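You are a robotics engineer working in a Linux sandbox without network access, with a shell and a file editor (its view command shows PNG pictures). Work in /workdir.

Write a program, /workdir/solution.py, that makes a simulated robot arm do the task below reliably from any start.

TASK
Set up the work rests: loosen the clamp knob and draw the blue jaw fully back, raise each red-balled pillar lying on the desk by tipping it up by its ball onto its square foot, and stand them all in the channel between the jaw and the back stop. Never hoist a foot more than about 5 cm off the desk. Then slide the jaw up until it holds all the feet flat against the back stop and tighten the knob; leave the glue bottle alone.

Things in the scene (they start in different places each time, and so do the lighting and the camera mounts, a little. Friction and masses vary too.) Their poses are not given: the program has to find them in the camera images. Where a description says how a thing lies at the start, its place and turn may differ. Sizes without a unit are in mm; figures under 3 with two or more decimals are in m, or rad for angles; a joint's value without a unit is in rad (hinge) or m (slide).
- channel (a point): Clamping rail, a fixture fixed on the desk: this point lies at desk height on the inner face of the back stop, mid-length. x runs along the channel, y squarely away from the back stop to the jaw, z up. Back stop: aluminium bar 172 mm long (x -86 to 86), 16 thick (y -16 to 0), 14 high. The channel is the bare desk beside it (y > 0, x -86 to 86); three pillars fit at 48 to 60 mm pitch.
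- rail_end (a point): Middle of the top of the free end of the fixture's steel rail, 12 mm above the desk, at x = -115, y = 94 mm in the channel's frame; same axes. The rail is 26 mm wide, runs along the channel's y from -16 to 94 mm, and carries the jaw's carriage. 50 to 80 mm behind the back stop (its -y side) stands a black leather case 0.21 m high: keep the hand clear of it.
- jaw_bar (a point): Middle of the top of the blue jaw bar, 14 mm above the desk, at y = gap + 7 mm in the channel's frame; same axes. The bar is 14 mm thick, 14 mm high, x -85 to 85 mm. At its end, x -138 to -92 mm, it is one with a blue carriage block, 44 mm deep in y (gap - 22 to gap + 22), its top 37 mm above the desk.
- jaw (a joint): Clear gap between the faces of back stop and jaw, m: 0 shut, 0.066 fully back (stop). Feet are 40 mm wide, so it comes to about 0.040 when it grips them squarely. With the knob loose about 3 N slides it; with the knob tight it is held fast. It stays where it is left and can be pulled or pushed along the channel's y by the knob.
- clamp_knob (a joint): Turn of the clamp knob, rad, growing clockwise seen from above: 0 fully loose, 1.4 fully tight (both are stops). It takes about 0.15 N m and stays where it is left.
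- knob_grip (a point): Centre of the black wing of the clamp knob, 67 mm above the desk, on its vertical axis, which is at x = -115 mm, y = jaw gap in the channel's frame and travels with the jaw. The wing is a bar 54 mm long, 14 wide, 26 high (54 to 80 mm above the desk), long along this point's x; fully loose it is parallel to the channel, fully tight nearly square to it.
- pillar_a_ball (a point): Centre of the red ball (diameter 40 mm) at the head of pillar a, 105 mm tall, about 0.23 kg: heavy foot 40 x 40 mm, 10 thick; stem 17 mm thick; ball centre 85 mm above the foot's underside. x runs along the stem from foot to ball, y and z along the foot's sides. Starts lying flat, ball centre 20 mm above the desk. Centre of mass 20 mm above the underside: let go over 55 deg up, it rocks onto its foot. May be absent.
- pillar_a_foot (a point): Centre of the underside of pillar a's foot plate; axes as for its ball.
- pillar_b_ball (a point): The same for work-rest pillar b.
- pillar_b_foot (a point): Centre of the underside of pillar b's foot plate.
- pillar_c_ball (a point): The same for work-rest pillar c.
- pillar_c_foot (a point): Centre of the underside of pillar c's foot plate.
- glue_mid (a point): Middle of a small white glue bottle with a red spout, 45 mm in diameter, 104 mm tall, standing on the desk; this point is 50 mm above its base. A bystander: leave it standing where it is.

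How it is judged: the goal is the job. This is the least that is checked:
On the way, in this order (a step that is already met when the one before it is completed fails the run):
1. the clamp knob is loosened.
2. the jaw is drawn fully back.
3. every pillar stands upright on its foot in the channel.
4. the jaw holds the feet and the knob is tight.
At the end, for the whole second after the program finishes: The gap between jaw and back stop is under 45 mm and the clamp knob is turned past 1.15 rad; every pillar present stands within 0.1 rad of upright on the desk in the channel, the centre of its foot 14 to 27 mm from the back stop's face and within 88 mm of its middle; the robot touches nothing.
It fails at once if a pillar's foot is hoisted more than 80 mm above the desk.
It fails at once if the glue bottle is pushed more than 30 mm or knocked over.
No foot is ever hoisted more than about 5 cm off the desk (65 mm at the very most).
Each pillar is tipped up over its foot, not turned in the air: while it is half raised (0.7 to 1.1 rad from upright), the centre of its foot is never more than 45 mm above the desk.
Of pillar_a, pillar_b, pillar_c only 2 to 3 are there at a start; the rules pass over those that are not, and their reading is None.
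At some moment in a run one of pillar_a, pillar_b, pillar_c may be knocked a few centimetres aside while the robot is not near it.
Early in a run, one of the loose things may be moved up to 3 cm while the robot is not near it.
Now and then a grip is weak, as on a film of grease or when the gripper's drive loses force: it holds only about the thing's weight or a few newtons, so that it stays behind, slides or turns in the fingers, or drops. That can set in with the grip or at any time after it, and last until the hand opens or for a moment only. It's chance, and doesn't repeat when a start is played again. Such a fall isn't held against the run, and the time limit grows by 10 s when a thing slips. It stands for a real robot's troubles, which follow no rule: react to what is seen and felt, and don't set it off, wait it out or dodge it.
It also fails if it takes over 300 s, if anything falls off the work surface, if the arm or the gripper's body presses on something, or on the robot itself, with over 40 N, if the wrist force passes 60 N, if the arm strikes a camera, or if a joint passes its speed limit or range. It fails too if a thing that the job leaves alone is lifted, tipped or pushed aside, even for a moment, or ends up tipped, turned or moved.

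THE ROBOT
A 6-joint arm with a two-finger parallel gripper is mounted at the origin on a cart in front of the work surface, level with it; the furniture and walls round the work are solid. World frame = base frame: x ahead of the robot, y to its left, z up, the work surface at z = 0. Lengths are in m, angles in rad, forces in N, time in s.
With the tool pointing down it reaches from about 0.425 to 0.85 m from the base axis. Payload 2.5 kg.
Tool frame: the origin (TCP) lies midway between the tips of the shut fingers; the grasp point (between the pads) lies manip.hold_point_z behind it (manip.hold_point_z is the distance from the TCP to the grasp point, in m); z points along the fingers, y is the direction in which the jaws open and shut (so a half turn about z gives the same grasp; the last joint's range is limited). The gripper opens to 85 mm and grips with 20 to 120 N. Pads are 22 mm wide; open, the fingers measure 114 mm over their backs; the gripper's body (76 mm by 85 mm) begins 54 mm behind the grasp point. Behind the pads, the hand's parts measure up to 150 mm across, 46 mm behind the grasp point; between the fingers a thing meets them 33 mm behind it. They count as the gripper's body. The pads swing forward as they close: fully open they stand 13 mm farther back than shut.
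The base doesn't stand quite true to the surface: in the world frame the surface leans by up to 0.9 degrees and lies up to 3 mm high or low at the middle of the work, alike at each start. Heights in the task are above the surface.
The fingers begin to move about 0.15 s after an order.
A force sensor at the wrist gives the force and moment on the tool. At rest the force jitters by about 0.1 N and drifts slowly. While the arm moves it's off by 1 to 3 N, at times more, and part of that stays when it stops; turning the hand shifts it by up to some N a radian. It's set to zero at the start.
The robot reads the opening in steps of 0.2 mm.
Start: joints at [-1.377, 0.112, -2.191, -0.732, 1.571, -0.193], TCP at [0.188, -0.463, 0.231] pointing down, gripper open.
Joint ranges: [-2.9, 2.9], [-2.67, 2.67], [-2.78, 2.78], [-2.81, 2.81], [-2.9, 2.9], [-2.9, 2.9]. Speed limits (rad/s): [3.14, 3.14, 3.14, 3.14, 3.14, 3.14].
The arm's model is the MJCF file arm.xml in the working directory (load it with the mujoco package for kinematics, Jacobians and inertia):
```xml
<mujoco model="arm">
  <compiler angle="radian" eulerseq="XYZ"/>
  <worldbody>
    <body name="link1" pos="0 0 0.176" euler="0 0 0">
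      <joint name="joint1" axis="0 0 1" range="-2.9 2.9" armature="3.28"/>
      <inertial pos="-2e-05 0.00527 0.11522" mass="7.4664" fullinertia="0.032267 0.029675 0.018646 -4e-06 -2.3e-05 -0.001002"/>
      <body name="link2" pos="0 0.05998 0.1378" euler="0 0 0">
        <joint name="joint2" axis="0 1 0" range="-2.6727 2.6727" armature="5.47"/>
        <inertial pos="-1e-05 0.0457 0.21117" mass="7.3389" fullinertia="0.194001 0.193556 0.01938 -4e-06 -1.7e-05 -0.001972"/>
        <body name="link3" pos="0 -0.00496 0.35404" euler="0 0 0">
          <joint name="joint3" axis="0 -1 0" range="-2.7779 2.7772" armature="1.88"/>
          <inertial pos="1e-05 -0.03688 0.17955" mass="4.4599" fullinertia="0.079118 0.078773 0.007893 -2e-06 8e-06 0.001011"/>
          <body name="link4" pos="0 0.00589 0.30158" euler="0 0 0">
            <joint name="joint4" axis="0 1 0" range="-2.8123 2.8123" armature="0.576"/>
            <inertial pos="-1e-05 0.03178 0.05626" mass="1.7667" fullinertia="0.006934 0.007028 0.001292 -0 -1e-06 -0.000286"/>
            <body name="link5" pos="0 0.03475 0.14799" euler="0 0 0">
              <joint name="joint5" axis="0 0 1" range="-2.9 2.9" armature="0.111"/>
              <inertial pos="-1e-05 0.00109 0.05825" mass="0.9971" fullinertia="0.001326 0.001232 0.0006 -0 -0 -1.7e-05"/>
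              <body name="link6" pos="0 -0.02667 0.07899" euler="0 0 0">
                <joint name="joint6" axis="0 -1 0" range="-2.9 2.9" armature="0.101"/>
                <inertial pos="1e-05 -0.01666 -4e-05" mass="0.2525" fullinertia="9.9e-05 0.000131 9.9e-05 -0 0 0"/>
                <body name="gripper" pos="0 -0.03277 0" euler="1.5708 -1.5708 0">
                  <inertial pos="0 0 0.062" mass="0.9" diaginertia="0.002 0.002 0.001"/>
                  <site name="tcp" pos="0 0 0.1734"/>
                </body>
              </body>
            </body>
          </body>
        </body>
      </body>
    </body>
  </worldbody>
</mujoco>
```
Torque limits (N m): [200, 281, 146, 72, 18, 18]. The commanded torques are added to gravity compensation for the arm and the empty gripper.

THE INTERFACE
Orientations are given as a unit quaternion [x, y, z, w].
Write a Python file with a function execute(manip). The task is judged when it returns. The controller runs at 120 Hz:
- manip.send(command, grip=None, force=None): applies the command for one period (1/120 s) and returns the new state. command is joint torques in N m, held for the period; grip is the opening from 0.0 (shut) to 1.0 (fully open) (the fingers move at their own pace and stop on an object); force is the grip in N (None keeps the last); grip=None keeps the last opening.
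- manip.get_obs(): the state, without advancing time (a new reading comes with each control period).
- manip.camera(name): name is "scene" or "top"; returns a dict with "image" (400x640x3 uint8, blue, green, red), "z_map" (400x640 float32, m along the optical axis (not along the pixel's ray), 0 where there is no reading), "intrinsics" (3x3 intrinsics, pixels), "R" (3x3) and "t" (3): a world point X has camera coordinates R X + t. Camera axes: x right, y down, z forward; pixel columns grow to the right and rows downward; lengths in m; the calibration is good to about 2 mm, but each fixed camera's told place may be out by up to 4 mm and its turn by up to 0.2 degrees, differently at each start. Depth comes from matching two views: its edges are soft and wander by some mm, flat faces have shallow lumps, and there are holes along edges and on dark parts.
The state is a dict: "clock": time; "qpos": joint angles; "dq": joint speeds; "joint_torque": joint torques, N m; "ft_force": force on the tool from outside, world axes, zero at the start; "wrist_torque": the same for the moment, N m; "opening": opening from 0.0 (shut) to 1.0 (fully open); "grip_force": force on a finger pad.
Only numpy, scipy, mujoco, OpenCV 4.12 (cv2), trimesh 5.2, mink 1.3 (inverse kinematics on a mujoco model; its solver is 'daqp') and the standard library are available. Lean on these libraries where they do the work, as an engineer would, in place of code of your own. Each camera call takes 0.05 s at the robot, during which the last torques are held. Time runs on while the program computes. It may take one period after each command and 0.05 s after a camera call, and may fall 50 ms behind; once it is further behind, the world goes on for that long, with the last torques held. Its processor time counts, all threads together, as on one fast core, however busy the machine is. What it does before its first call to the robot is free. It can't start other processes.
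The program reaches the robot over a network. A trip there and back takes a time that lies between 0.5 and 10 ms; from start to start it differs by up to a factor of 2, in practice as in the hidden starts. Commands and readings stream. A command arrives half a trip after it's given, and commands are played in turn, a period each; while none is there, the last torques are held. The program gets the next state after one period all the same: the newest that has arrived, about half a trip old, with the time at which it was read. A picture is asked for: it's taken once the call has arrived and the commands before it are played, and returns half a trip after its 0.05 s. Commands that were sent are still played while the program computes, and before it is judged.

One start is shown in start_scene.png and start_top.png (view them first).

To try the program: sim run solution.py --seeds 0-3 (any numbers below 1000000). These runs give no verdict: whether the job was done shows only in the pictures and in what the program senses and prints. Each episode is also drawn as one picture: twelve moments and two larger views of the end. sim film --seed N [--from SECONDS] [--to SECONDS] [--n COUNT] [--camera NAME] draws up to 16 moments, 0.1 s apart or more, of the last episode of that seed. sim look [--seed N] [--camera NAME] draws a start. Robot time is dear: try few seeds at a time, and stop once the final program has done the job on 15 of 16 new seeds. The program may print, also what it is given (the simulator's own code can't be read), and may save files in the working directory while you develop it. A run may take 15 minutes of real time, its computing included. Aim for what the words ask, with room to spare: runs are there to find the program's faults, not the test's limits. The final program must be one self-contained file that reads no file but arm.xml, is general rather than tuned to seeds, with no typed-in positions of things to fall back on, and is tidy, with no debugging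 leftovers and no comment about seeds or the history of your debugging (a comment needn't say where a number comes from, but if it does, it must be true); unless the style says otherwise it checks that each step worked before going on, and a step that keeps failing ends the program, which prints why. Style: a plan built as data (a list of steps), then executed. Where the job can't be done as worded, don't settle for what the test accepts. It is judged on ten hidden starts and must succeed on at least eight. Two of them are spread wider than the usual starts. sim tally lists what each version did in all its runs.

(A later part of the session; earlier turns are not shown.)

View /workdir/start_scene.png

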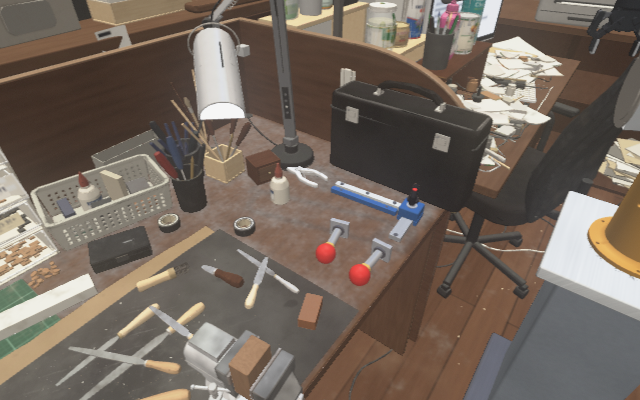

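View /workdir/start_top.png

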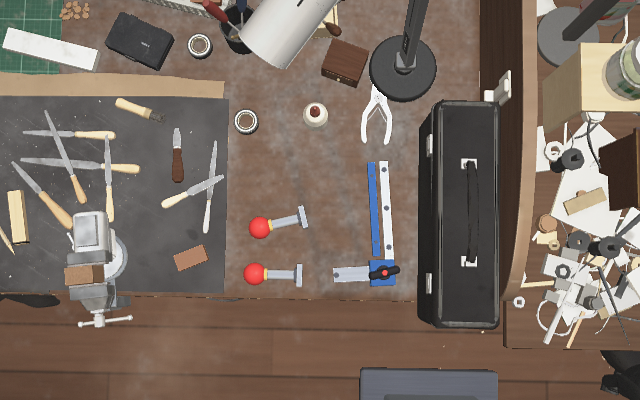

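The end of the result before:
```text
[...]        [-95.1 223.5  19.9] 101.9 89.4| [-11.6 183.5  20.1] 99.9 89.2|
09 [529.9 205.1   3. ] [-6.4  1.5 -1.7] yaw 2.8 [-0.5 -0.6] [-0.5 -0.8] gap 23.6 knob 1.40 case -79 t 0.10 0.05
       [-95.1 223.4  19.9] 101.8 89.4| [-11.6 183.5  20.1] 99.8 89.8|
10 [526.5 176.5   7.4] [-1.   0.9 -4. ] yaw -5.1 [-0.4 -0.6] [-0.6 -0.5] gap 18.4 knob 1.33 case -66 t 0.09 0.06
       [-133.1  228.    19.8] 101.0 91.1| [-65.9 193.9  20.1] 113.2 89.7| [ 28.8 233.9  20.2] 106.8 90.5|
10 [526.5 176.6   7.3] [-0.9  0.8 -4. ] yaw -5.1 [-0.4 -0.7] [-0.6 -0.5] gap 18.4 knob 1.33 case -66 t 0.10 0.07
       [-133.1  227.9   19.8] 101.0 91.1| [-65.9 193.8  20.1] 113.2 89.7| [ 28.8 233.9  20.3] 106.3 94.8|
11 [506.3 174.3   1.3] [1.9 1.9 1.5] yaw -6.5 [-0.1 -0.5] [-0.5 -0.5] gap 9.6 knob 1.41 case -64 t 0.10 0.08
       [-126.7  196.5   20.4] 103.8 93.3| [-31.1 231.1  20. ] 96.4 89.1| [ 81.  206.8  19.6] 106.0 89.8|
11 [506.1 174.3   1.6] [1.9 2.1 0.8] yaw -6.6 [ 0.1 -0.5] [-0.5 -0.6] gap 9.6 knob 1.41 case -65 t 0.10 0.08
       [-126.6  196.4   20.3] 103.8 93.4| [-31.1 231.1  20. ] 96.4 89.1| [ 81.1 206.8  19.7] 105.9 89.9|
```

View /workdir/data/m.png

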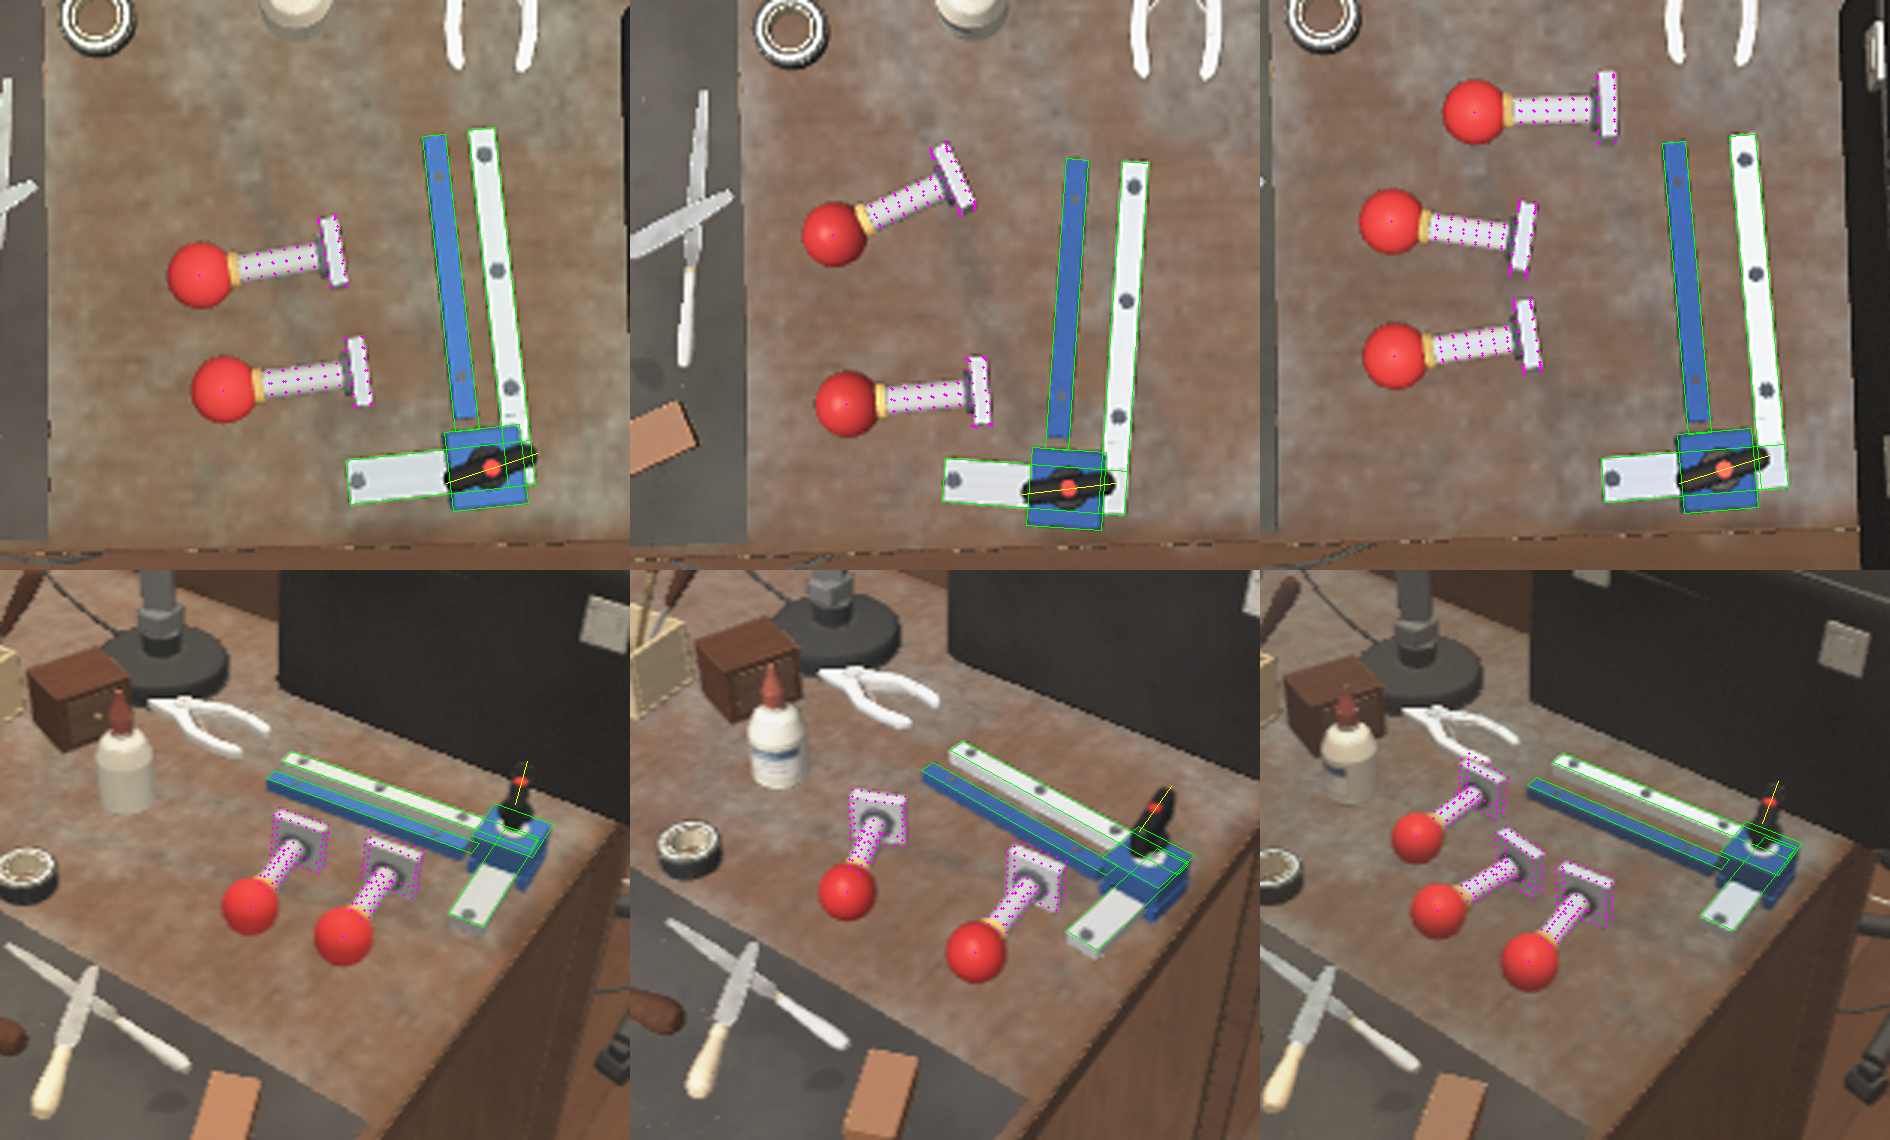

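```bash
cd /workdir; cat > src/20_arm.py <<'E'
# ---------------------------------------------------------------------------------------------- moving

PERIOD = 1 / 120
FULL_OPENING = 0.085
PINCH = 0.0135  # the hand's reference point lies this far behind the tips of the shut fingers
STIFFNESS, DAMPING = 500.0, 36.0
DRY_FRICTION = np.array([2.5, 5.1, 2.15, 1.4, 0.3, 0.31])
VISCOUS_FRICTION = np.array([2.4, 3.2, 1.3, 1.0, 0.17, 0.17])
GIVE, GIVE_ABOVE = 0.0016, 1.5  # a yielding hand moves this many m/s per N, beyond this many N
HAND_DOWN = np.array([[0.0, 1, 0], [1, 0, 0], [0, 0, -1]])


def pose(point, yaw, lean=(0, 0, 0)):
    """A hand pose: its reference point, the bearing of the closing axis, and a horizontal rotation vector."""
    return np.r_[point, yaw, lean[:2]]


def shifted(hand, shift):
    return hand + np.r_[shift, 0, 0, 0]


def hand_axes(hand):
    return (Rotation.from_rotvec([*hand[4:], 0]) * Rotation.from_rotvec(hand[3] * Z)).as_matrix() @ HAND_DOWN


def ease(fraction):
    s = np.clip(fraction, 0, 1)
    return s ** 3 * (10 - 15 * s + 6 * s * s)


class Arm:
    """Hand poses in the channel's frame, tracked by computed torque, with yielding to the wrist force."""

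    def __init__(self, manip):
        self.manip, self.state = manip, manip.get_obs()
        self.model = mujoco.MjModel.from_xml_path("arm.xml")
        self.model.opt.gravity[:] = 0
        self.data, self.inertia = mujoco.MjData(self.model), np.zeros((6, 6))
        self.reference = mink.Configuration(self.model, self.state["qpos"])
        self.task = mink.FrameTask("tcp", "site", position_cost=1.0, orientation_cost=0.3)
        self.limits = [mink.ConfigurationLimit(self.model, min_distance_from_limits=0.05)]
        self.speed, self.acceleration = np.zeros(6), np.zeros(6)
        self.wrench, self.wrench_zero = np.zeros(6), np.zeros(6)
        self.width, self.squeeze = FULL_OPENING, 40.0
        self.frame = self.target = None

    def set_frame(self, frame):
        """Work in this frame from now on; the hand stays where it is."""
        self.frame = frame
        tcp = self.reference.get_transform_frame_to_world("tcp", "site")
        axes = frame.axes.T @ tcp.rotation().as_matrix()
        lean = Rotation.align_vectors([axes[:, 2]], [-Z])[0]
        closing = lean.inv().apply(axes[:, 1])
        near = -np.pi / 2 if self.target is None else self.target[3]
        yaw = near + wrap(np.arctan2(closing[1], closing[0]) - near, 2 * np.pi)
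        self.target = pose(frame.from_base(tcp.translation()) - PINCH * axes[:, 2], yaw, lean.as_rotvec())

    @property
    def point(self):
        """Where the hand's reference point really is."""
        tcp = self.data.site("tcp")
        return self.frame.from_base(tcp.xpos - PINCH * tcp.xmat.reshape(3, 3)[:, 2])

    @property
    def force(self):
        return (self.wrench - self.wrench_zero)[:3] @ self.frame.axes

    @property
    def twist(self):
        """Moment on the hand about the vertical."""
        return (self.wrench - self.wrench_zero)[3:] @ self.frame.axes[:, 2]

    @property
    def opening(self):
        return self.state["opening"] * FULL_OPENING

    def step_towards(self, configuration, hand):
        """One step of inverse kinematics; returns the change of the joints."""
        axes = self.frame.axes @ hand_axes(hand)
        tcp = self.frame.to_base(hand[:3]) + PINCH * axes[:, 2]
        self.task.set_target(mink.SE3.from_rotation_and_translation(mink.SO3.from_matrix(axes), tcp))
        change = mink.solve_ik(configuration, [self.task], 1.0, "daqp", 1e-6, limits=self.limits)
        configuration.integrate_inplace(change, 1.0)
        return change

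    def wrist_points(self, hand):
        """Points just under the housing of the fourth joint, which trails the hand at the case's height."""
        configuration = mink.Configuration(self.model, self.reference.q)
        for _ in range(5):
            self.step_towards(configuration, hand)
        link = configuration.data.body("link4")
        across = link.xmat.reshape(3, 3)[:, 1]
        section = [0.055 * (np.sin(a) * np.cross(across, Z) - np.cos(a) * Z) for a in np.linspace(-1.2, 1.2, 5)]
        return self.frame.from_base(np.array([link.xpos + s * across + rim
                                              for s, rim in product(np.linspace(-0.11, 0.065, 8), section)]))

    def tick(self, give=0):
        """One control period; along the axes in give the target yields to the force on the hand."""
        force = self.force
        self.target[:3] += give * (force - np.clip(force, -GIVE_ABOVE, GIVE_ABOVE)) * GIVE * PERIOD
        speed = self.step_towards(self.reference, self.target) / PERIOD
        self.acceleration += 0.5 * (np.clip((speed - self.speed) / PERIOD, -8, 8) - self.acceleration)
        self.speed = speed
        error = self.reference.q - speed * PERIOD - self.state["qpos"]
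        torque = self.inertia @ (self.acceleration + STIFFNESS * error + DAMPING * (speed - self.state["dq"]))
        torque += self.data.qfrc_bias + VISCOUS_FRICTION * speed + DRY_FRICTION * np.tanh((speed + 15 * error) / 0.012)
        self.send(torque)

    def send(self, torque):
        self.state = self.manip.send(torque, self.width / FULL_OPENING, self.squeeze)
        self.wrench += 0.3 * (np.r_[self.state["ft_force"], self.state["wrist_torque"]] - self.wrench)
        self.data.qpos[:], self.data.qvel[:] = self.state["qpos"], self.state["dq"]
        mujoco.mj_forward(self.model, self.data)
        mujoco.mj_fullM(self.model, self.data, self.inertia)

    def wait(self, seconds, give=0):
        for _ in range(round(seconds / PERIOD)):
            self.tick(give)

    def rest(self):
        """Leave the arm to gravity compensation and its joints' friction, ready for a pause to look or think."""
        for _ in range(2):
            self.send(np.zeros(6))

    def zero_force(self):
        self.wait(0.15)
        readings = []
        for _ in range(12):
            self.tick()
            readings.append(self.wrench.copy())
        self.wrench_zero = np.mean(readings, axis=0)

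    def follow(self, path, seconds, give=0, until=None, max_force=22.0):
        """Move by path(fraction of the time), relative to its start. True if until() cut the move short."""
        count, last = max(round(seconds / PERIOD), 1), path(0.0)
        for i in range(1, count + 1):
            now = path(i / count)
            self.target += now - last
            last = now
            self.tick(give)
            if until and until():
                return True
            if np.linalg.norm(self.force) > max_force:
                raise StepFailed(f"the hand met something ({np.linalg.norm(self.force):.0f} N)")
        return False

    def move(self, *hands, speed=0.25, **options):
        """Move smoothly through some poses, rounding the corners between them."""
        legs = np.diff([self.target, *hands], axis=0)
        times = 0.3 + np.maximum(np.linalg.norm(legs[:, :3], axis=1) / speed, abs(legs[:, 3:]).max(axis=1) / 1.1)
        starts = np.r_[0, np.cumsum(0.65 * times)[:-1]]
        total = np.max(starts + times)
        return self.follow(lambda s: ease((s * total - starts) / times) @ legs, total, **options)

    def creep(self, change, seconds, **options):
        """Change the pose at an even pace, to feel for something."""
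        return self.follow(lambda s: s * change, seconds, **options)

    def fingers(self, width, pace=0.05, give=0):
        """Bring the fingers gently to a width, or on to what is between them."""
        for self.width in np.linspace(self.opening, width, int(abs(width - self.opening) / pace / PERIOD) + 2):
            self.tick(give)
        self.wait(0.25, give)


E
cat > src/30_plan.py <<'E'
# ---------------------------------------------------------------------------------------------- finding room

CARRY_HEIGHT = 0.026  # of the foot, over the jaw bar
BALL_OPENING, WING_OPENING = 0.054, 0.034
ENOUGH_ROOM = 0.010


def hand_points(hand, width):
    """Points on the outside of the hand when it is open to a width."""
    back = 0.013 * (width / FULL_OPENING) ** 2.5
    knuckle = 0.064 + 0.06 * width
    side = np.array([[width / 2 + 0.004, -back], [width / 2 + 0.010, -back], [width / 2 + 0.015, -back - 0.028],
                     [width / 2 + 0.033, -back - 0.048], [knuckle, -0.085], [knuckle, -0.110]])
    side = np.vstack([np.linspace(a, b, 3, endpoint=False) for a, b in zip(side, side[1:])])
    fingers = [[x * (0.011 if z > -0.04 else 0.016), sign * y, z]
               for (y, z), x, sign in product(side, (-1, 0, 1), (-1, 1))]
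    body = [0.043 * unit(a) - h * Z for a, h in grid(np.arange(12) * np.pi / 6, [0.072, 0.11, 0.15, 0.19])]
    return hand[:3] + (np.vstack([fingers, body]) + PINCH * Z) @ hand_axes(hand).T


class Room:
    """Height map of all that stands round the work, except one pillar that is to be moved."""
    CELL, CORNER, CELLS, LAYER = 0.0025, -0.30, 300, 0.005

    def __init__(self, scene, moving=None):
        cloud = scene.cloud[scene.cloud[:, 2] < 0.32]
        desk = np.zeros((self.CELLS,) * 2, np.uint8)
        desk[self.cell(cloud[(abs(cloud[:, 2]) < 0.006) & (cloud[:, 1] > -0.03)])] = 1
        desk = cv2.morphologyEx(desk, cv2.MORPH_OPEN, np.ones((5, 5), np.uint8))
        cv2.fillConvexPoly(desk, cv2.convexHull(cv2.findNonZero(desk)), 1)
        self.to_edge = cv2.distanceTransform(desk, cv2.DIST_L2, 5) * self.CELL

        # Pillars and fixture are drawn from their known shapes, as the depth blurs their edges.
        cloud = cloud[cloud[:, 2] > 0.006]
        shapes = [grid(*[np.linspace(a, b, int((b - a) / 0.002) + 2) for a, b in zip(box[0, :2], box[-1, :2])],
                       box[-1, 2:]) for box in fixture_boxes(scene.gap)]
        wing = grid(np.linspace(-0.027, 0.027, 19), [-0.007, 0, 0.007], [KNOB_TOP])
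        shapes.append(Rotation.from_euler("z", -scene.knob).apply(wing) + [KNOB_X, scene.gap, 0])
        known = spatial.cKDTree(np.vstack(shapes + [p.points for p in scene.pillars])[:, :2])
        cloud = cloud[np.isinf(known.query(cloud[:, :2], distance_upper_bound=0.012)[0])]
        points = np.vstack([cloud] + shapes + [p.points for p in scene.pillars if p is not moving])
        self.heights = np.zeros(desk.shape, np.float32)
        np.maximum.at(self.heights, self.cell(points), points[:, 2])
        self.heights = cv2.morphologyEx(self.heights, cv2.MORPH_CLOSE, np.ones((3, 3), np.uint8))
        self.layers = {}

    def cell(self, points):
        index = np.clip(np.round((points[..., :2] - self.CORNER) / self.CELL).astype(int), 0, self.CELLS - 1)
        return index[..., 0], index[..., 1]

    def around(self, points):
        """Horizontal distance from each point to the nearest thing that reaches up to it."""
        layers = np.clip((points[..., 2] - 0.002) // self.LAYER, 1.5, 64)
        distances = np.empty(layers.shape)
        for layer in np.unique(layers):
            if layer not in self.layers:
                free = np.uint8(self.heights < layer * self.LAYER)
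                self.layers[layer] = cv2.distanceTransform(free, cv2.DIST_L2, 3) * self.CELL
            distances[layers == layer] = self.layers[layer][self.cell(points[layers == layer])]
        return distances

    def on_desk(self, points):
        """Like around, for what must also stay away from the desk's edge."""
        return np.minimum(self.around(points), self.to_edge[self.cell(points)])

    def for_hand(self, arm, hand, width):
        return self.around(np.vstack([hand_points(hand, width), arm.wrist_points(hand)])).min()


def best_of(options, what):
    """From (room, cost, choice) options, the choice with enough room at the least cost."""
    room, _, choice = max(options, key=lambda option: min(option[0], ENOUGH_ROOM) - option[1])
    if room <= 0:
        raise StepFailed(f"there is no room {what}")
    return choice


def tipping_arc(heading, angle):
    """Where the ball is, from the foot's lower edge, when the stem is raised by an angle."""
    along, up = BALL_HEIGHT * np.cos(angle), BALL_HEIGHT * np.sin(angle)
    return (along - FOOT_HALF * np.sin(angle)) * unit(heading) + (up + FOOT_HALF * np.cos(angle)) * Z


def plan_tipping(arm, room, pillar):
    """The grasp across a lying pillar, and how far to drag the pillar so that it has room to rise."""
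    yaw = -np.pi / 2 + wrap(pillar.heading, np.pi)
    options = []
    for tilt, turn, width in product((0, 0.2, -0.2, 0.36, -0.36), (0, 0.2, -0.2), (BALL_OPENING, 0.047)):
        hand = pose(pillar.ball, yaw + turn, tilt * unit(yaw + turn))
        cost = 0.004 * abs(tilt) + 0.03 * abs(turn) + 0.5 * (BALL_OPENING - width)
        options.append((room.for_hand(arm, hand, width), cost, (hand, width)))
    hand, width = best_of(options, "for the fingers round the ball")

    edge = pillar.ball - tipping_arc(pillar.heading, np.pi / 2 - pillar.lean)
    rising = np.vstack([Pillar(edge + tipping_arc(pillar.heading, angle), Rotation.from_euler(
        "ZY", [pillar.heading, np.pi / 2 - angle]).as_matrix()).points[::3] for angle in (0, 0.8, np.pi / 2)])
    fingers = hand_points(hand, 2 * BALL_RADIUS)[:36]
    drags = grid(np.arange(-0.02, 0.101, 0.01), np.arange(-0.05, 0.051, 0.01), [0])
    drags = Rotation.from_euler("z", pillar.heading).apply(drags)[:, None]
    rooms = np.minimum(room.on_desk(rising + drags).min(axis=1) - 0.003,
                       room.around(np.vstack([fingers, arm.wrist_points(hand)]) + drags).min(axis=1))
    for part in (0.35, 0.7):
        on_the_way = room.around(np.vstack([pillar.points[::3], fingers]) + part * drags).min(axis=1)
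        rooms = np.where(on_the_way > 0, rooms, np.minimum(rooms, 0) - 0.005)
    costs = 0.05 * np.linalg.norm(drags[:, 0], axis=1)
    return hand, width, drags[np.argmax(np.minimum(rooms, ENOUGH_ROOM) - costs), 0]


def curve(start, via, end, fraction):
    return (1 - fraction) ** 2 * start + 2 * fraction * (1 - fraction) * via + fraction ** 2 * end


def plan_carry(arm, room, pillar, place):
    """The grasp of a standing pillar, the hand's pose over its place, and the curve's control point between."""
    options = []
    for turn, tilt in product((0, 0.4, -0.4, np.pi / 2), (0, 0.2, -0.2)):
        start, end = (pose(ball, yaw, tilt * unit(yaw)) for ball, yaw in (
            (pillar.ball, turn - np.pi / 2 + pillar.skew), (place + BALL_HEIGHT * Z, turn - np.pi / 2)))
        start, end = (shifted(hand, 0.008 * hand_axes(hand)[:, 2]) for hand in (start, end))
        options.append((min(room.for_hand(arm, hand, BALL_OPENING) for hand in (start, end)),
                        0.002 * abs(turn) + 0.01 * abs(tilt), (start, end)))
    start, end = best_of(options, "for the hand at the pillar or at its place")
    if room.around(place + FOOT_RIM * [1, 1, 0]).min() <= 0:
        raise StepFailed("its place in the channel is taken")

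    foot = pillar.ball * [1, 1, 0]
    vias = np.vstack([(foot + place) / 2, grid(np.arange(-0.2, 0.25, 0.015), np.arange(0.02, 0.34, 0.015), [0])])
    tracks = curve(foot, vias[:, None], place, np.linspace(0, 1, 25)[:, None])
    rooms = room.on_desk(tracks + (CARRY_HEIGHT - 0.003) * Z) - np.sqrt(2) * FOOT_HALF
    lengths = np.linalg.norm(np.diff(tracks, axis=1), axis=2).sum(axis=1)
    squeeze = (np.maximum(ENOUGH_ROOM - rooms, 0) ** 2).mean(axis=1) * 1e4
    best = np.argmin(lengths * (1 + squeeze) + 0.02 * np.linalg.norm(vias - vias[0], axis=1))
    if rooms[best].min() < min(rooms[best, 0], rooms[best, -1], 0) - 0.005:
        raise StepFailed("other things bar the way to the channel")
    return start, end, shifted((start + end) / 2, vias[best] - vias[0])


E
cat > src/40_job.py <<'E'
# ---------------------------------------------------------------------------------------------- the job

TRAVEL_HEIGHT = 0.31
LOOKOUT = pose([-0.10, -0.11, 0.34], -np.pi / 2 - 0.8)  # over the case, out of both cameras' way
WING_GRIP_HEIGHT = KNOB_TOP - 0.008
PLACE_Y, PLACE_MIDDLE, PITCH = 0.030, 0.008, 0.054  # a little off centre, to leave the hand room at the knob
FEET_GAP = 2 * FOOT_HALF
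EVERY_WAY = X + Y + Z
MAX_ATTEMPTS, TIME_LIMIT = 5, 285.0


class Job:
    """The robot, what it last saw, and the actions and tests that the steps are made of."""

    def __init__(self, manip):
        self.manip, self.arm = manip, Arm(manip)
        self.on_knob = self.height_felt = False
        self.felt_offsets = {}
        self.arm.rest()
        shots = self.shoot()
        channel = find_channel(shots["top"])
        self.frames = {"top": channel, "scene": register_scene(shots, channel)}
        self.scene = read_scene(shots, self.frames)
        self.scene.pillars.sort(key=lambda pillar: -pillar.foot[0])
        self.behind = self.scene.cloud[self.scene.cloud[:, 1] < -0.03]  # later pictures have the arm there
        count = len(self.scene.pillars)
        self.places = [np.array([PLACE_MIDDLE + PITCH * ((count - 1) / 2 - i), PLACE_Y, 0]) for i in range(count)]
        mean_axes = Rotation.from_matrix([frame.axes for frame in self.frames.values()]).mean().as_matrix()
        self.arm.set_frame(Frame(mean_axes, np.mean([frame.origin for frame in self.frames.values()], axis=0)))
        self.swing_in()

    # Getting about and looking.

    def shoot(self):
        return {name: self.manip.camera(name) for name in ("top", "scene")}

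    def swing_in(self):
        """Rise from the start and swing round the base to the lookout."""
        arm = self.arm
        arm.move(shifted(arm.target, (LOOKOUT[2] + 0.03 - arm.target[2]) * Z))
        start, base = arm.target.copy(), arm.frame.from_base(np.zeros(3))
        first, last = (complex(*(hand[:2] - base[:2])) for hand in (start, LOOKOUT))

        def path(fraction):
            spot = first * (last / first) ** ease(fraction)
            return np.r_[spot.real, spot.imag, (LOOKOUT - start)[2:] * ease(fraction ** 2)]

        arm.follow(path, 2.6)

    def look(self):
        """Look from the lookout; the pillars keep their numbers by staying nearest to where they were expected."""
        self.arm.wait(0.15)
        self.arm.rest()
        scene = read_scene(self.shoot(), self.frames)
        if len(scene.pillars) != len(self.places):
            raise StepFailed(f"{len(scene.pillars)} of the {len(self.places)} pillars are to be seen")
        feet = [[pillar.foot for pillar in seen.pillars] for seen in (self.scene, scene)]
        order = optimize.linear_sum_assignment(spatial.distance.cdist(*feet, "sqeuclidean"))[1]
        scene.pillars = [scene.pillars[i] for i in order]
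        scene.cloud = np.vstack([self.behind, scene.cloud[scene.cloud[:, 1] >= -0.03]])
        self.scene = scene

    def hover(self, hand, width, distance):
        """From the lookout to a distance short of a pose, with the fingers set."""
        self.arm.width = width
        near = shifted(hand, -distance * hand_axes(hand)[:, 2])
        self.arm.move(shifted(near, (TRAVEL_HEIGHT - near[2]) * Z), near)
        self.arm.zero_force()

    def withdraw(self):
        """Let go of whatever is held and return to the lookout."""
        arm, self.on_knob = self.arm, False
        if arm.target[2] < TRAVEL_HEIGHT - 0.02:
            if arm.width < arm.opening - 0.002:
                arm.fingers(arm.opening + 0.013, pace=0.04, give=EVERY_WAY)
            clear = shifted(arm.target, -0.045 * hand_axes(arm.target)[:, 2])
            arm.move(clear, speed=0.12, give=X + Y, max_force=45)
            arm.move(shifted(arm.target, (TRAVEL_HEIGHT - arm.target[2]) * Z), LOOKOUT, max_force=35)
        elif not np.allclose(arm.target, LOOKOUT, atol=0.002):
            arm.move(LOOKOUT, max_force=35)

    def correct_frame(self, direction, name, expected):
        """The hand is known to be at the expected point as far as one direction goes: shift the frame to suit."""
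        arm = self.arm
        self.felt_offsets[name] = direction, (arm.point - expected) @ direction
        directions, offsets = map(np.array, zip(*self.felt_offsets.values()))
        shift = np.linalg.lstsq(directions, offsets, rcond=0.2)[0]
        self.felt_offsets = {key: (way, offset - way @ shift) for key, (way, offset) in self.felt_offsets.items()}
        arm.set_frame(arm.frame.moved(shift))

    # The clamp.

    def knob_pose(self, turn, lean=0.0):
        return pose([KNOB_X, self.scene.gap, WING_GRIP_HEIGHT], -np.pi / 2 - turn, -lean * X)

    def feel_height(self):
        """Touch the top of the knob with shut fingers."""
        arm = self.arm
        touching = shifted(self.knob_pose(self.scene.knob), (KNOB_TOP + PINCH - WING_GRIP_HEIGHT) * Z)
        self.hover(touching, 0.0, 0.014)
        if not arm.creep(pose(-0.026 * Z, 0), 2.2, until=lambda: arm.force[2] > 3):
            raise StepFailed("the knob is not where it was seen")
        arm.wait(0.25, give=Z)
        self.correct_frame(Z, "top of the knob", touching[:3])
        self.height_felt = True
        arm.move(shifted(touching, 0.012 * Z))

    def grip_knob(self, lean=0.0):
        if self.on_knob:
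            return
        arm, hand = self.arm, self.knob_pose(self.scene.knob, lean)
        if self.height_felt:
            self.hover(hand, WING_OPENING, 0.035)
        else:
            self.feel_height()
            arm.width = WING_OPENING
            arm.move(shifted(hand, -0.035 * hand_axes(hand)[:, 2]))
            arm.zero_force()
        arm.move(hand, speed=0.05, max_force=12)
        arm.squeeze = 60
        arm.fingers(WING_THICK - 0.004, pace=0.025, give=X + Y)
        arm.width = 0.0
        arm.wait(0.4, give=X + Y)
        if abs(arm.opening - WING_THICK) > 0.006:
            raise StepFailed("the fingers did not close on the knob's wing")
        if self.scene.knob > 0.9 and "side of the wing" not in self.felt_offsets:
            self.correct_frame(unit(hand[3]), "side of the wing", hand[:3])
        self.on_knob = True

    def turn_knob(self, stop, give):
        """Turn the knob to one of its stops, which is felt as a rise of the moment."""
        arm, way = self.arm, np.sign(self.scene.knob - stop)

        def at_stop():
            return -way * arm.twist > 0.42

        near = arm.target.copy()
        near[3] = self.knob_pose(stop)[3] - 0.1 * way
        change = near - arm.target
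        felt = (arm.follow(lambda s: ease(s) * change, 0.5 + 1.5 * abs(change[3]), give=give, until=at_stop, max_force=35)
                or arm.creep(pose(0 * Z, 0.3 * way), 1.2, give=give, until=at_stop, max_force=35))
        turn = -np.pi / 2 - arm.target[3]
        arm.creep(pose(0 * Z, -0.1 * way), 0.8, give=give, until=lambda: -way * arm.twist < 0.15, max_force=35)
        if not felt or abs(turn - stop) > 0.2:
            raise StepFailed("the knob's stop was not felt where it should be")
        self.scene.knob = stop

    def slide_jaw(self, gap, force):
        """Slide the jaw until it meets something near a gap with this force; returns the gap reached."""
        arm = self.arm
        way = np.sign(gap - self.scene.gap)

        def stopped():
            return -way * arm.force[1] > force

        upright = pose([arm.target[0], gap - way * min(0.008, abs(gap - self.scene.gap)), arm.target[2]], arm.target[3])
        if not (arm.move(upright, speed=0.025, give=X + Z, until=stopped, max_force=40)
                or arm.creep(pose(0.036 * way * Y, 0), 3.0, give=X + Z, until=stopped, max_force=40)):
            raise StepFailed("the jaw met nothing")
        arm.wait(0.2, give=X + Z)
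        arm.creep(pose(-0.03 * way * Y, 0), 2.0, give=X + Z, until=lambda: -way * arm.force[1] < 5, max_force=40)
        arm.wait(0.1, give=X + Z)
        if abs(arm.opening - WING_THICK) > 0.003:
            raise StepFailed("the knob slipped in the fingers")
        return arm.point[1]

    def loosen_knob(self):
        room, options = Room(self.scene), []
        for lean in np.arange(0, 0.33, 0.04):
            hands = [self.knob_pose(turn, lean) for turn in (0, 0.3, 0.6)]
            high = np.vstack([hand_points(hand, WING_THICK + 0.004) for hand in hands])
            options.append((room.around(high[high[:, 2] > 0.115]).min(), 0.01 * lean, lean))
        self.grip_knob(best_of(options, "between the knob and the case"))
        self.turn_knob(0.0, give=EVERY_WAY)

    def draw_jaw_back(self):
        self.grip_knob()
        gap = self.slide_jaw(GAP_OPEN, force=18)
        if abs(gap - GAP_OPEN) > 0.012:
            raise StepFailed(f"the jaw stuck at a gap of {1000 * gap:.0f} mm")
        felt = self.arm.point
        self.withdraw()
        self.look()
        if self.jaw_back():
            self.correct_frame(Y, "jaw fully back", self.arm.point - felt + GAP_OPEN * Y)

    def close_jaw(self):
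        self.grip_knob()
        self.scene.gap = self.slide_jaw(FEET_GAP, force=22)
        if not self.jaw_on_feet():
            raise StepFailed(f"the jaw stopped at a gap of {1000 * self.scene.gap:.1f} mm")

    def tighten_knob(self):
        self.grip_knob()
        self.turn_knob(KNOB_TIGHT, give=X + Z)

    # The pillars.

    def grip_ball(self, hand, width, squeeze):
        arm = self.arm
        self.hover(hand, width, 0.05)
        arm.rest()
        now = View(self.manip.camera("scene"), self.frames["scene"])
        near = now.outline(hand[:3] + grid(*[[-0.06, 0.06]] * 2, [-0.02, 0.02]))
        if np.sum((now.red - cv2.dilate(self.scene.side_view.red, None) > 0.7) & near) > 15:
            raise StepFailed("a pillar has moved since it was seen")
        arm.move(hand, speed=0.06, max_force=9)
        arm.squeeze = squeeze
        arm.fingers(2 * BALL_RADIUS - 0.006, pace=0.04)
        arm.width = 0.0
        arm.wait(0.15)
        if self.ball_lost():
            raise StepFailed("the fingers did not close on the ball")

    def ball_lost(self):
        return abs(self.arm.opening - 2 * BALL_RADIUS) > 0.003

    def with_ball(self, path, seconds, **options):
        if self.arm.follow(lambda s: path(ease(s)), seconds, until=self.ball_lost, **options):
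            raise StepFailed("the ball slipped from the fingers")

    def set_down(self, reach):
        """Lower the hand until the desk bears the foot."""
        arm = self.arm
        arm.creep(pose(-reach * Z, 0), reach / 0.012, until=lambda: arm.force[2] > 2.0 or self.ball_lost())
        arm.wait(0.15, give=Z)

    def tip_up(self, number):
        arm, pillar = self.arm, self.scene.pillars[number]
        hand, width, drag = plan_tipping(arm, Room(self.scene, pillar), pillar)
        self.grip_ball(hand, width, squeeze=20)
        first = max(np.pi / 2 - pillar.lean, 0.0)
        pillar.ball = pillar.ball + drag
        if drag.any():
            self.with_ball(lambda s: pose(s * drag + tipping_arc(pillar.heading, first + 0.1 * s), 0),
                           0.6 + np.linalg.norm(drag) / 0.06, give=Z)
            first += 0.1
        self.with_ball(lambda s: pose(tipping_arc(pillar.heading, first + s * (np.pi / 2 - first)), 0), 2.6, give=Z)
        self.set_down(0.006)

    def stand_in_channel(self, number):
        arm, pillar, place = self.arm, self.scene.pillars[number], self.places[number]
        start, end, via = plan_carry(arm, Room(self.scene, pillar), pillar, place)
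        self.grip_ball(start, BALL_OPENING, squeeze=60)
        self.with_ball(lambda s: pose(s * CARRY_HEIGHT * Z, 0), 0.7)
        try:
            self.with_ball(partial(curve, start, via, end), 1.0 + np.linalg.norm(np.diff(
                [start[:2], via[:2], end[:2]], axis=0), axis=1).sum() / 0.12, max_force=12)
            self.with_ball(lambda s: pose(-s * (CARRY_HEIGHT - 0.004) * Z, 0), 0.8, give=Z)
        finally:
            pillar.ball = arm.point
            self.set_down(max(arm.target[2] - end[2], 0) + 0.005)

    # What the steps are to bring about.

    def knob_loose(self):
        return self.scene.knob < 0.12

    def knob_tight(self):
        return self.scene.knob > KNOB_TIGHT - 0.12

    def jaw_back(self):
        return self.scene.gap > GAP_OPEN - 0.002

    def jaw_on_feet(self):
        return abs(self.scene.gap - FEET_GAP) < 0.0017

    def raised(self, number):
        return self.scene.pillars[number].lean < 0.6

    def in_channel(self, number):
        pillar = self.scene.pillars[number]
        return (abs(pillar.ball[2] - BALL_HEIGHT) < 0.004 and pillar.lean < 0.12 and abs(pillar.skew) < 0.2
                and FOOT_HALF - 0.003 < pillar.ball[1] < self.scene.gap - FOOT_HALF + 0.003
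                and -0.056 < pillar.ball[0] < 0.072)

    def all_in_channel(self):
        return all(map(self.in_channel, range(len(self.places))))

    def in_place(self, number):
        off_place = abs(self.scene.pillars[number].ball[0] - self.places[number][0])
        return self.all_in_channel() or (self.in_channel(number) and off_place < 0.007)


@dataclass
class Step:
    """A step is due when its result is missing and it is needed. Steps of one stage may go in any order."""
    name: str
    stage: int
    action: Callable
    result: Callable
    needed: Callable = lambda: True


def build_plan(job):
    def pillars_left():
        return not job.all_in_channel()

    plan = [Step("loosen the knob", 1, job.loosen_knob, job.knob_loose,
                 needed=lambda: pillars_left() or not job.jaw_on_feet()),
            Step("draw the jaw back", 2, job.draw_jaw_back, job.jaw_back, needed=pillars_left)]
    for i in range(len(job.places)):
        plan += [Step(f"tip up pillar {i + 1}", 3, partial(job.tip_up, i), partial(job.raised, i)),
                 Step(f"stand pillar {i + 1} in the channel", 3, partial(job.stand_in_channel, i),
                      partial(job.in_place, i), needed=partial(job.raised, i))]
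    return plan + [Step("slide the jaw up to the feet", 4, job.close_jaw, job.jaw_on_feet),
                   Step("tighten the knob", 5, job.tighten_knob, job.knob_tight)]


def run_plan(job, plan):
    failures = Counter()
    job.look()
    while due := [step for step in plan if step.needed() and not step.result()]:
        step = min(due, key=lambda step: (step.stage, failures[step.name]))
        if job.arm.state["clock"] > TIME_LIMIT:
            job.withdraw()
            raise StepFailed(f"time ran out before '{step.name}'")
        print(f"{job.arm.state['clock']:5.1f} s  {step.name}")
        trouble = None
        try:
            step.action()
        except StepFailed as failure:
            trouble = str(failure)
        if trouble or not job.on_knob or step is plan[-1]:
            job.withdraw()
            job.look()
        if trouble or not step.result():
            failures[step.name] += 1
            trouble = trouble or "the cameras do not show its result"
            print(f"         failed: {trouble}")
            if failures[step.name] == MAX_ATTEMPTS:
                raise StepFailed(f"'{step.name}' failed {MAX_ATTEMPTS} times, at last because {trouble}")


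def execute(manip):
    try:
        job = Job(manip)
        run_plan(job, build_plan(job))
    except StepFailed as failure:
        print(f"Stopped: {failure}.")
    else:
        print(f"Done: {len(job.places)} pillars clamped, gap {1000 * job.scene.gap:.1f} mm, "
              f"knob at {job.scene.knob:.2f} rad.")
E
cat > dev/tail.py <<'E'


# ---- development logging
import pickle,time,glob,traceback
np.set_printoptions(precision=1,suppress=True)
LOG=[];LOOKS=[];EV=[]
_send=Arm.send
def send(self,tau):
    _send(self,tau)
    if self.frame is not None:
        LOG.append(np.r_[self.state['clock'],self.target,self.point,self.force,self.wrench[3:]-self.wrench_zero[3:],self.opening,self.state['grip_force'],self.state['qpos'],self.state['dq']])
Arm.send=send
_rs=read_scene
def read_scene(shots,frames):
    sc=_rs(shots,frames);LOOKS.append((LOG[-1][0] if LOG else 0,shots,{k:(f.axes,f.origin) for k,f in frames.items()}))
    print('   see gap %.1f knob %.2f'%(sc.gap*1e3,sc.knob),*['%s h%.0f l%.0f s%.0f|'%(p.ball*1e3,np.degrees(p.heading),np.degrees(p.lean),np.degrees(p.skew)) for p in sorted(sc.pillars,key=lambda p:-p.ball[0])])
    return sc
_cf=Job.correct_frame
def cf(self,d,n,e):
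    print('   felt',n,'%.1f'%((self.arm.point-e)@d*1e3));_cf(self,d,n,e)
Job.correct_frame=cf
_bo=best_of
def best_of(o,w):
    r=max(o,key=lambda option: min(option[0], ENOUGH_ROOM) - option[1]);print('   room %.1f cost %.1f'%(r[0]*1e3,r[1]*1e3),w);return _bo(o,w)
_pt=plan_tipping
def plan_tipping(*a):
    r=_pt(*a);print('   tip lean',np.degrees(r[0][3:]),'drag',r[2]*1e3);return r
_sj=Job.slide_jaw
def sj(self,*a,**k):
    g=_sj(self,*a,**k);print('   slid to %.1f'%(g*1e3));return g
Job.slide_jaw=sj
_ex=execute
def execute(manip):
    try:_ex(manip)
    except Exception:print(traceback.format_exc())
    finally:
        fn='/workdir/data/run_%d.pkl'%int(time.time()*10%1e7);print('log',fn)
        pickle.dump((np.array(LOG),LOOKS),open(fn,'wb'))
E
cat > build.sh <<'E'
cd /workdir; cat src/*.py > solution.py; cat solution.py dev/tail.py > dev/run.py
E
sh build.sh
cat > dev/off.py <<'E'
import pickle,glob,time,sys
sys.path.insert(0,'.')
from solution import *
np.set_printoptions(precision=1,suppress=True)
class M:
    def __init__(s,d):s.d=d;s.o=dict(d['obs']);s.arm=None
    def get_obs(s):return s.o
    def camera(s,n):return s.d[n+'0']
    def send(s,*a):return s.o
for f in sorted(glob.glob('data/cap*.pkl')):
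    t=time.time();j=Job(M(pickle.load(open(f,'rb'))));t1=time.time()
    def gk(l):print(f,'lean',l,'gap',j.scene.gap,'init %.2f plan %.2f'%(t1-t,time.time()-t1),j.arm.reference.q)
    j.grip_knob=gk;j.turn_knob=lambda *a,**k:0;j.loosen_knob()
    j.scene.gap=.066;j.scene.knob=0
    for i,p in enumerate(j.scene.pillars):
        p.ball[1]+=max(0,.081-p.points[:,1].min())*(p.foot[0]<.1)
        t=time.time();h,w,dr=plan_tipping(j.arm,Room(j.scene,p),p);t1=time.time()
        c=j.scene.cloud;j.scene.cloud=c[np.isinf(spatial.cKDTree(p.points[:,:2]).query(c[:,:2],distance_upper_bound=.02)[0])]
        b=p.ball.copy()
        p.ball=p.ball+dr-tipping_arc(p.heading,0)+tipping_arc(p.heading,np.pi/2);p.axes=Rotation.from_euler('z',p.heading).as_matrix()
        t2=time.time()
        try:s,e,v=plan_carry(j.arm,Room(j.scene,p),p,j.places[i])
        except StepFailed as x:print(x);continue
        print('  ',b*1e3,np.degrees(h[3:]),w,dr*1e3,'%.2f'%(t1-t),'|',s[:2]*1e3,v[:2]*1e3,np.degrees(e[3:]),'%.2f'%(time.time()-t2))
        p.ball=j.places[i]+BALL_HEIGHT*Z;p.axes=np.eye(3)
E
python dev/off.py
```

```text
data/cap00.pkl lean 0.0 gap 0.02519999999999857 init 0.53 plan 0.13 [-0.1 -0.4 -2.2 -0.3  1.6  0.9]
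its place in the channel is taken
its place in the channel is taken
data/cap01.pkl lean 0.0 gap 0.01359999999999835 init 0.43 plan 0.13 [-0.  -0.2 -2.1 -0.4  1.6  0.7]
its place in the channel is taken
its place in the channel is taken
data/cap02.pkl lean 0.0 gap 0.007199999999998166 init 0.47 plan 0.12 [-0.  -0.2 -2.1 -0.3  1.6  0.9]
its place in the channel is taken
its place in the channel is taken
its place in the channel is taken
data/cap03.pkl lean 0.0 gap 0.020999999999998575 init 0.42 plan 0.14 [-0.1 -0.3 -2.2 -0.3  1.6  0.8]
its place in the channel is taken
its place in the channel is taken
data/cap04.pkl lean 0.0 gap 0.02059999999999853 init 0.33 plan 0.11 [ 0.1 -0.3 -2.2 -0.4  1.6  1. ]
its place in the channel is taken
its place in the channel is taken
data/cap05.pkl lean 0.24 gap 0.008599999999998137 init 0.48 plan 0.10 [-0.1 -0.3 -2.2 -0.3  1.6  0.7]
its place in the channel is taken
its place in the channel is taken
its place in the channel is taken
data/cap06.pkl lean 0.0 gap 0.013399999999998302 init 0.43 plan 0.12 [-0.1 -0.3 -2.2 -0.3  1.6  0.8]
its place in the channel is taken
its place in the channel is taken
its place in the channel is taken
data/cap07.pkl lean 0.0 gap 0.029599999999998794 init 0.44 plan 0.14 [-0.1 -0.2 -2.2 -0.3  1.6  0.8]
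its place in the channel is taken
its place in the channel is taken
its place in the channel is taken
data/cap08.pkl lean 0.0 gap 0.02699999999999876 init 0.41 plan 0.13 [-0.1 -0.3 -2.2 -0.3  1.6  0.7]
its place in the channel is taken
its place in the channel is taken
its place in the channel is taken
data/cap09.pkl lean 0.0 gap 0.023599999999998622 init 0.36 plan 0.10 [-0.  -0.2 -2.2 -0.3  1.6  0.7]
its place in the channel is taken
its place in the channel is taken
data/cap10.pkl lean 0.0 gap 0.0183999999999985 init 0.36 plan 0.10 [-0.1 -0.3 -2.2 -0.3  1.6  0.8]
its place in the channel is taken
its place in the channel is taken
its place in the channel is taken
data/cap11.pkl lean 0.12 gap 0.00959999999999818 init 0.37 plan 0.10 [-0.1 -0.4 -2.2 -0.3  1.6  0.9]
its place in the channel is taken
its place in the channel is taken
its place in the channel is taken
```

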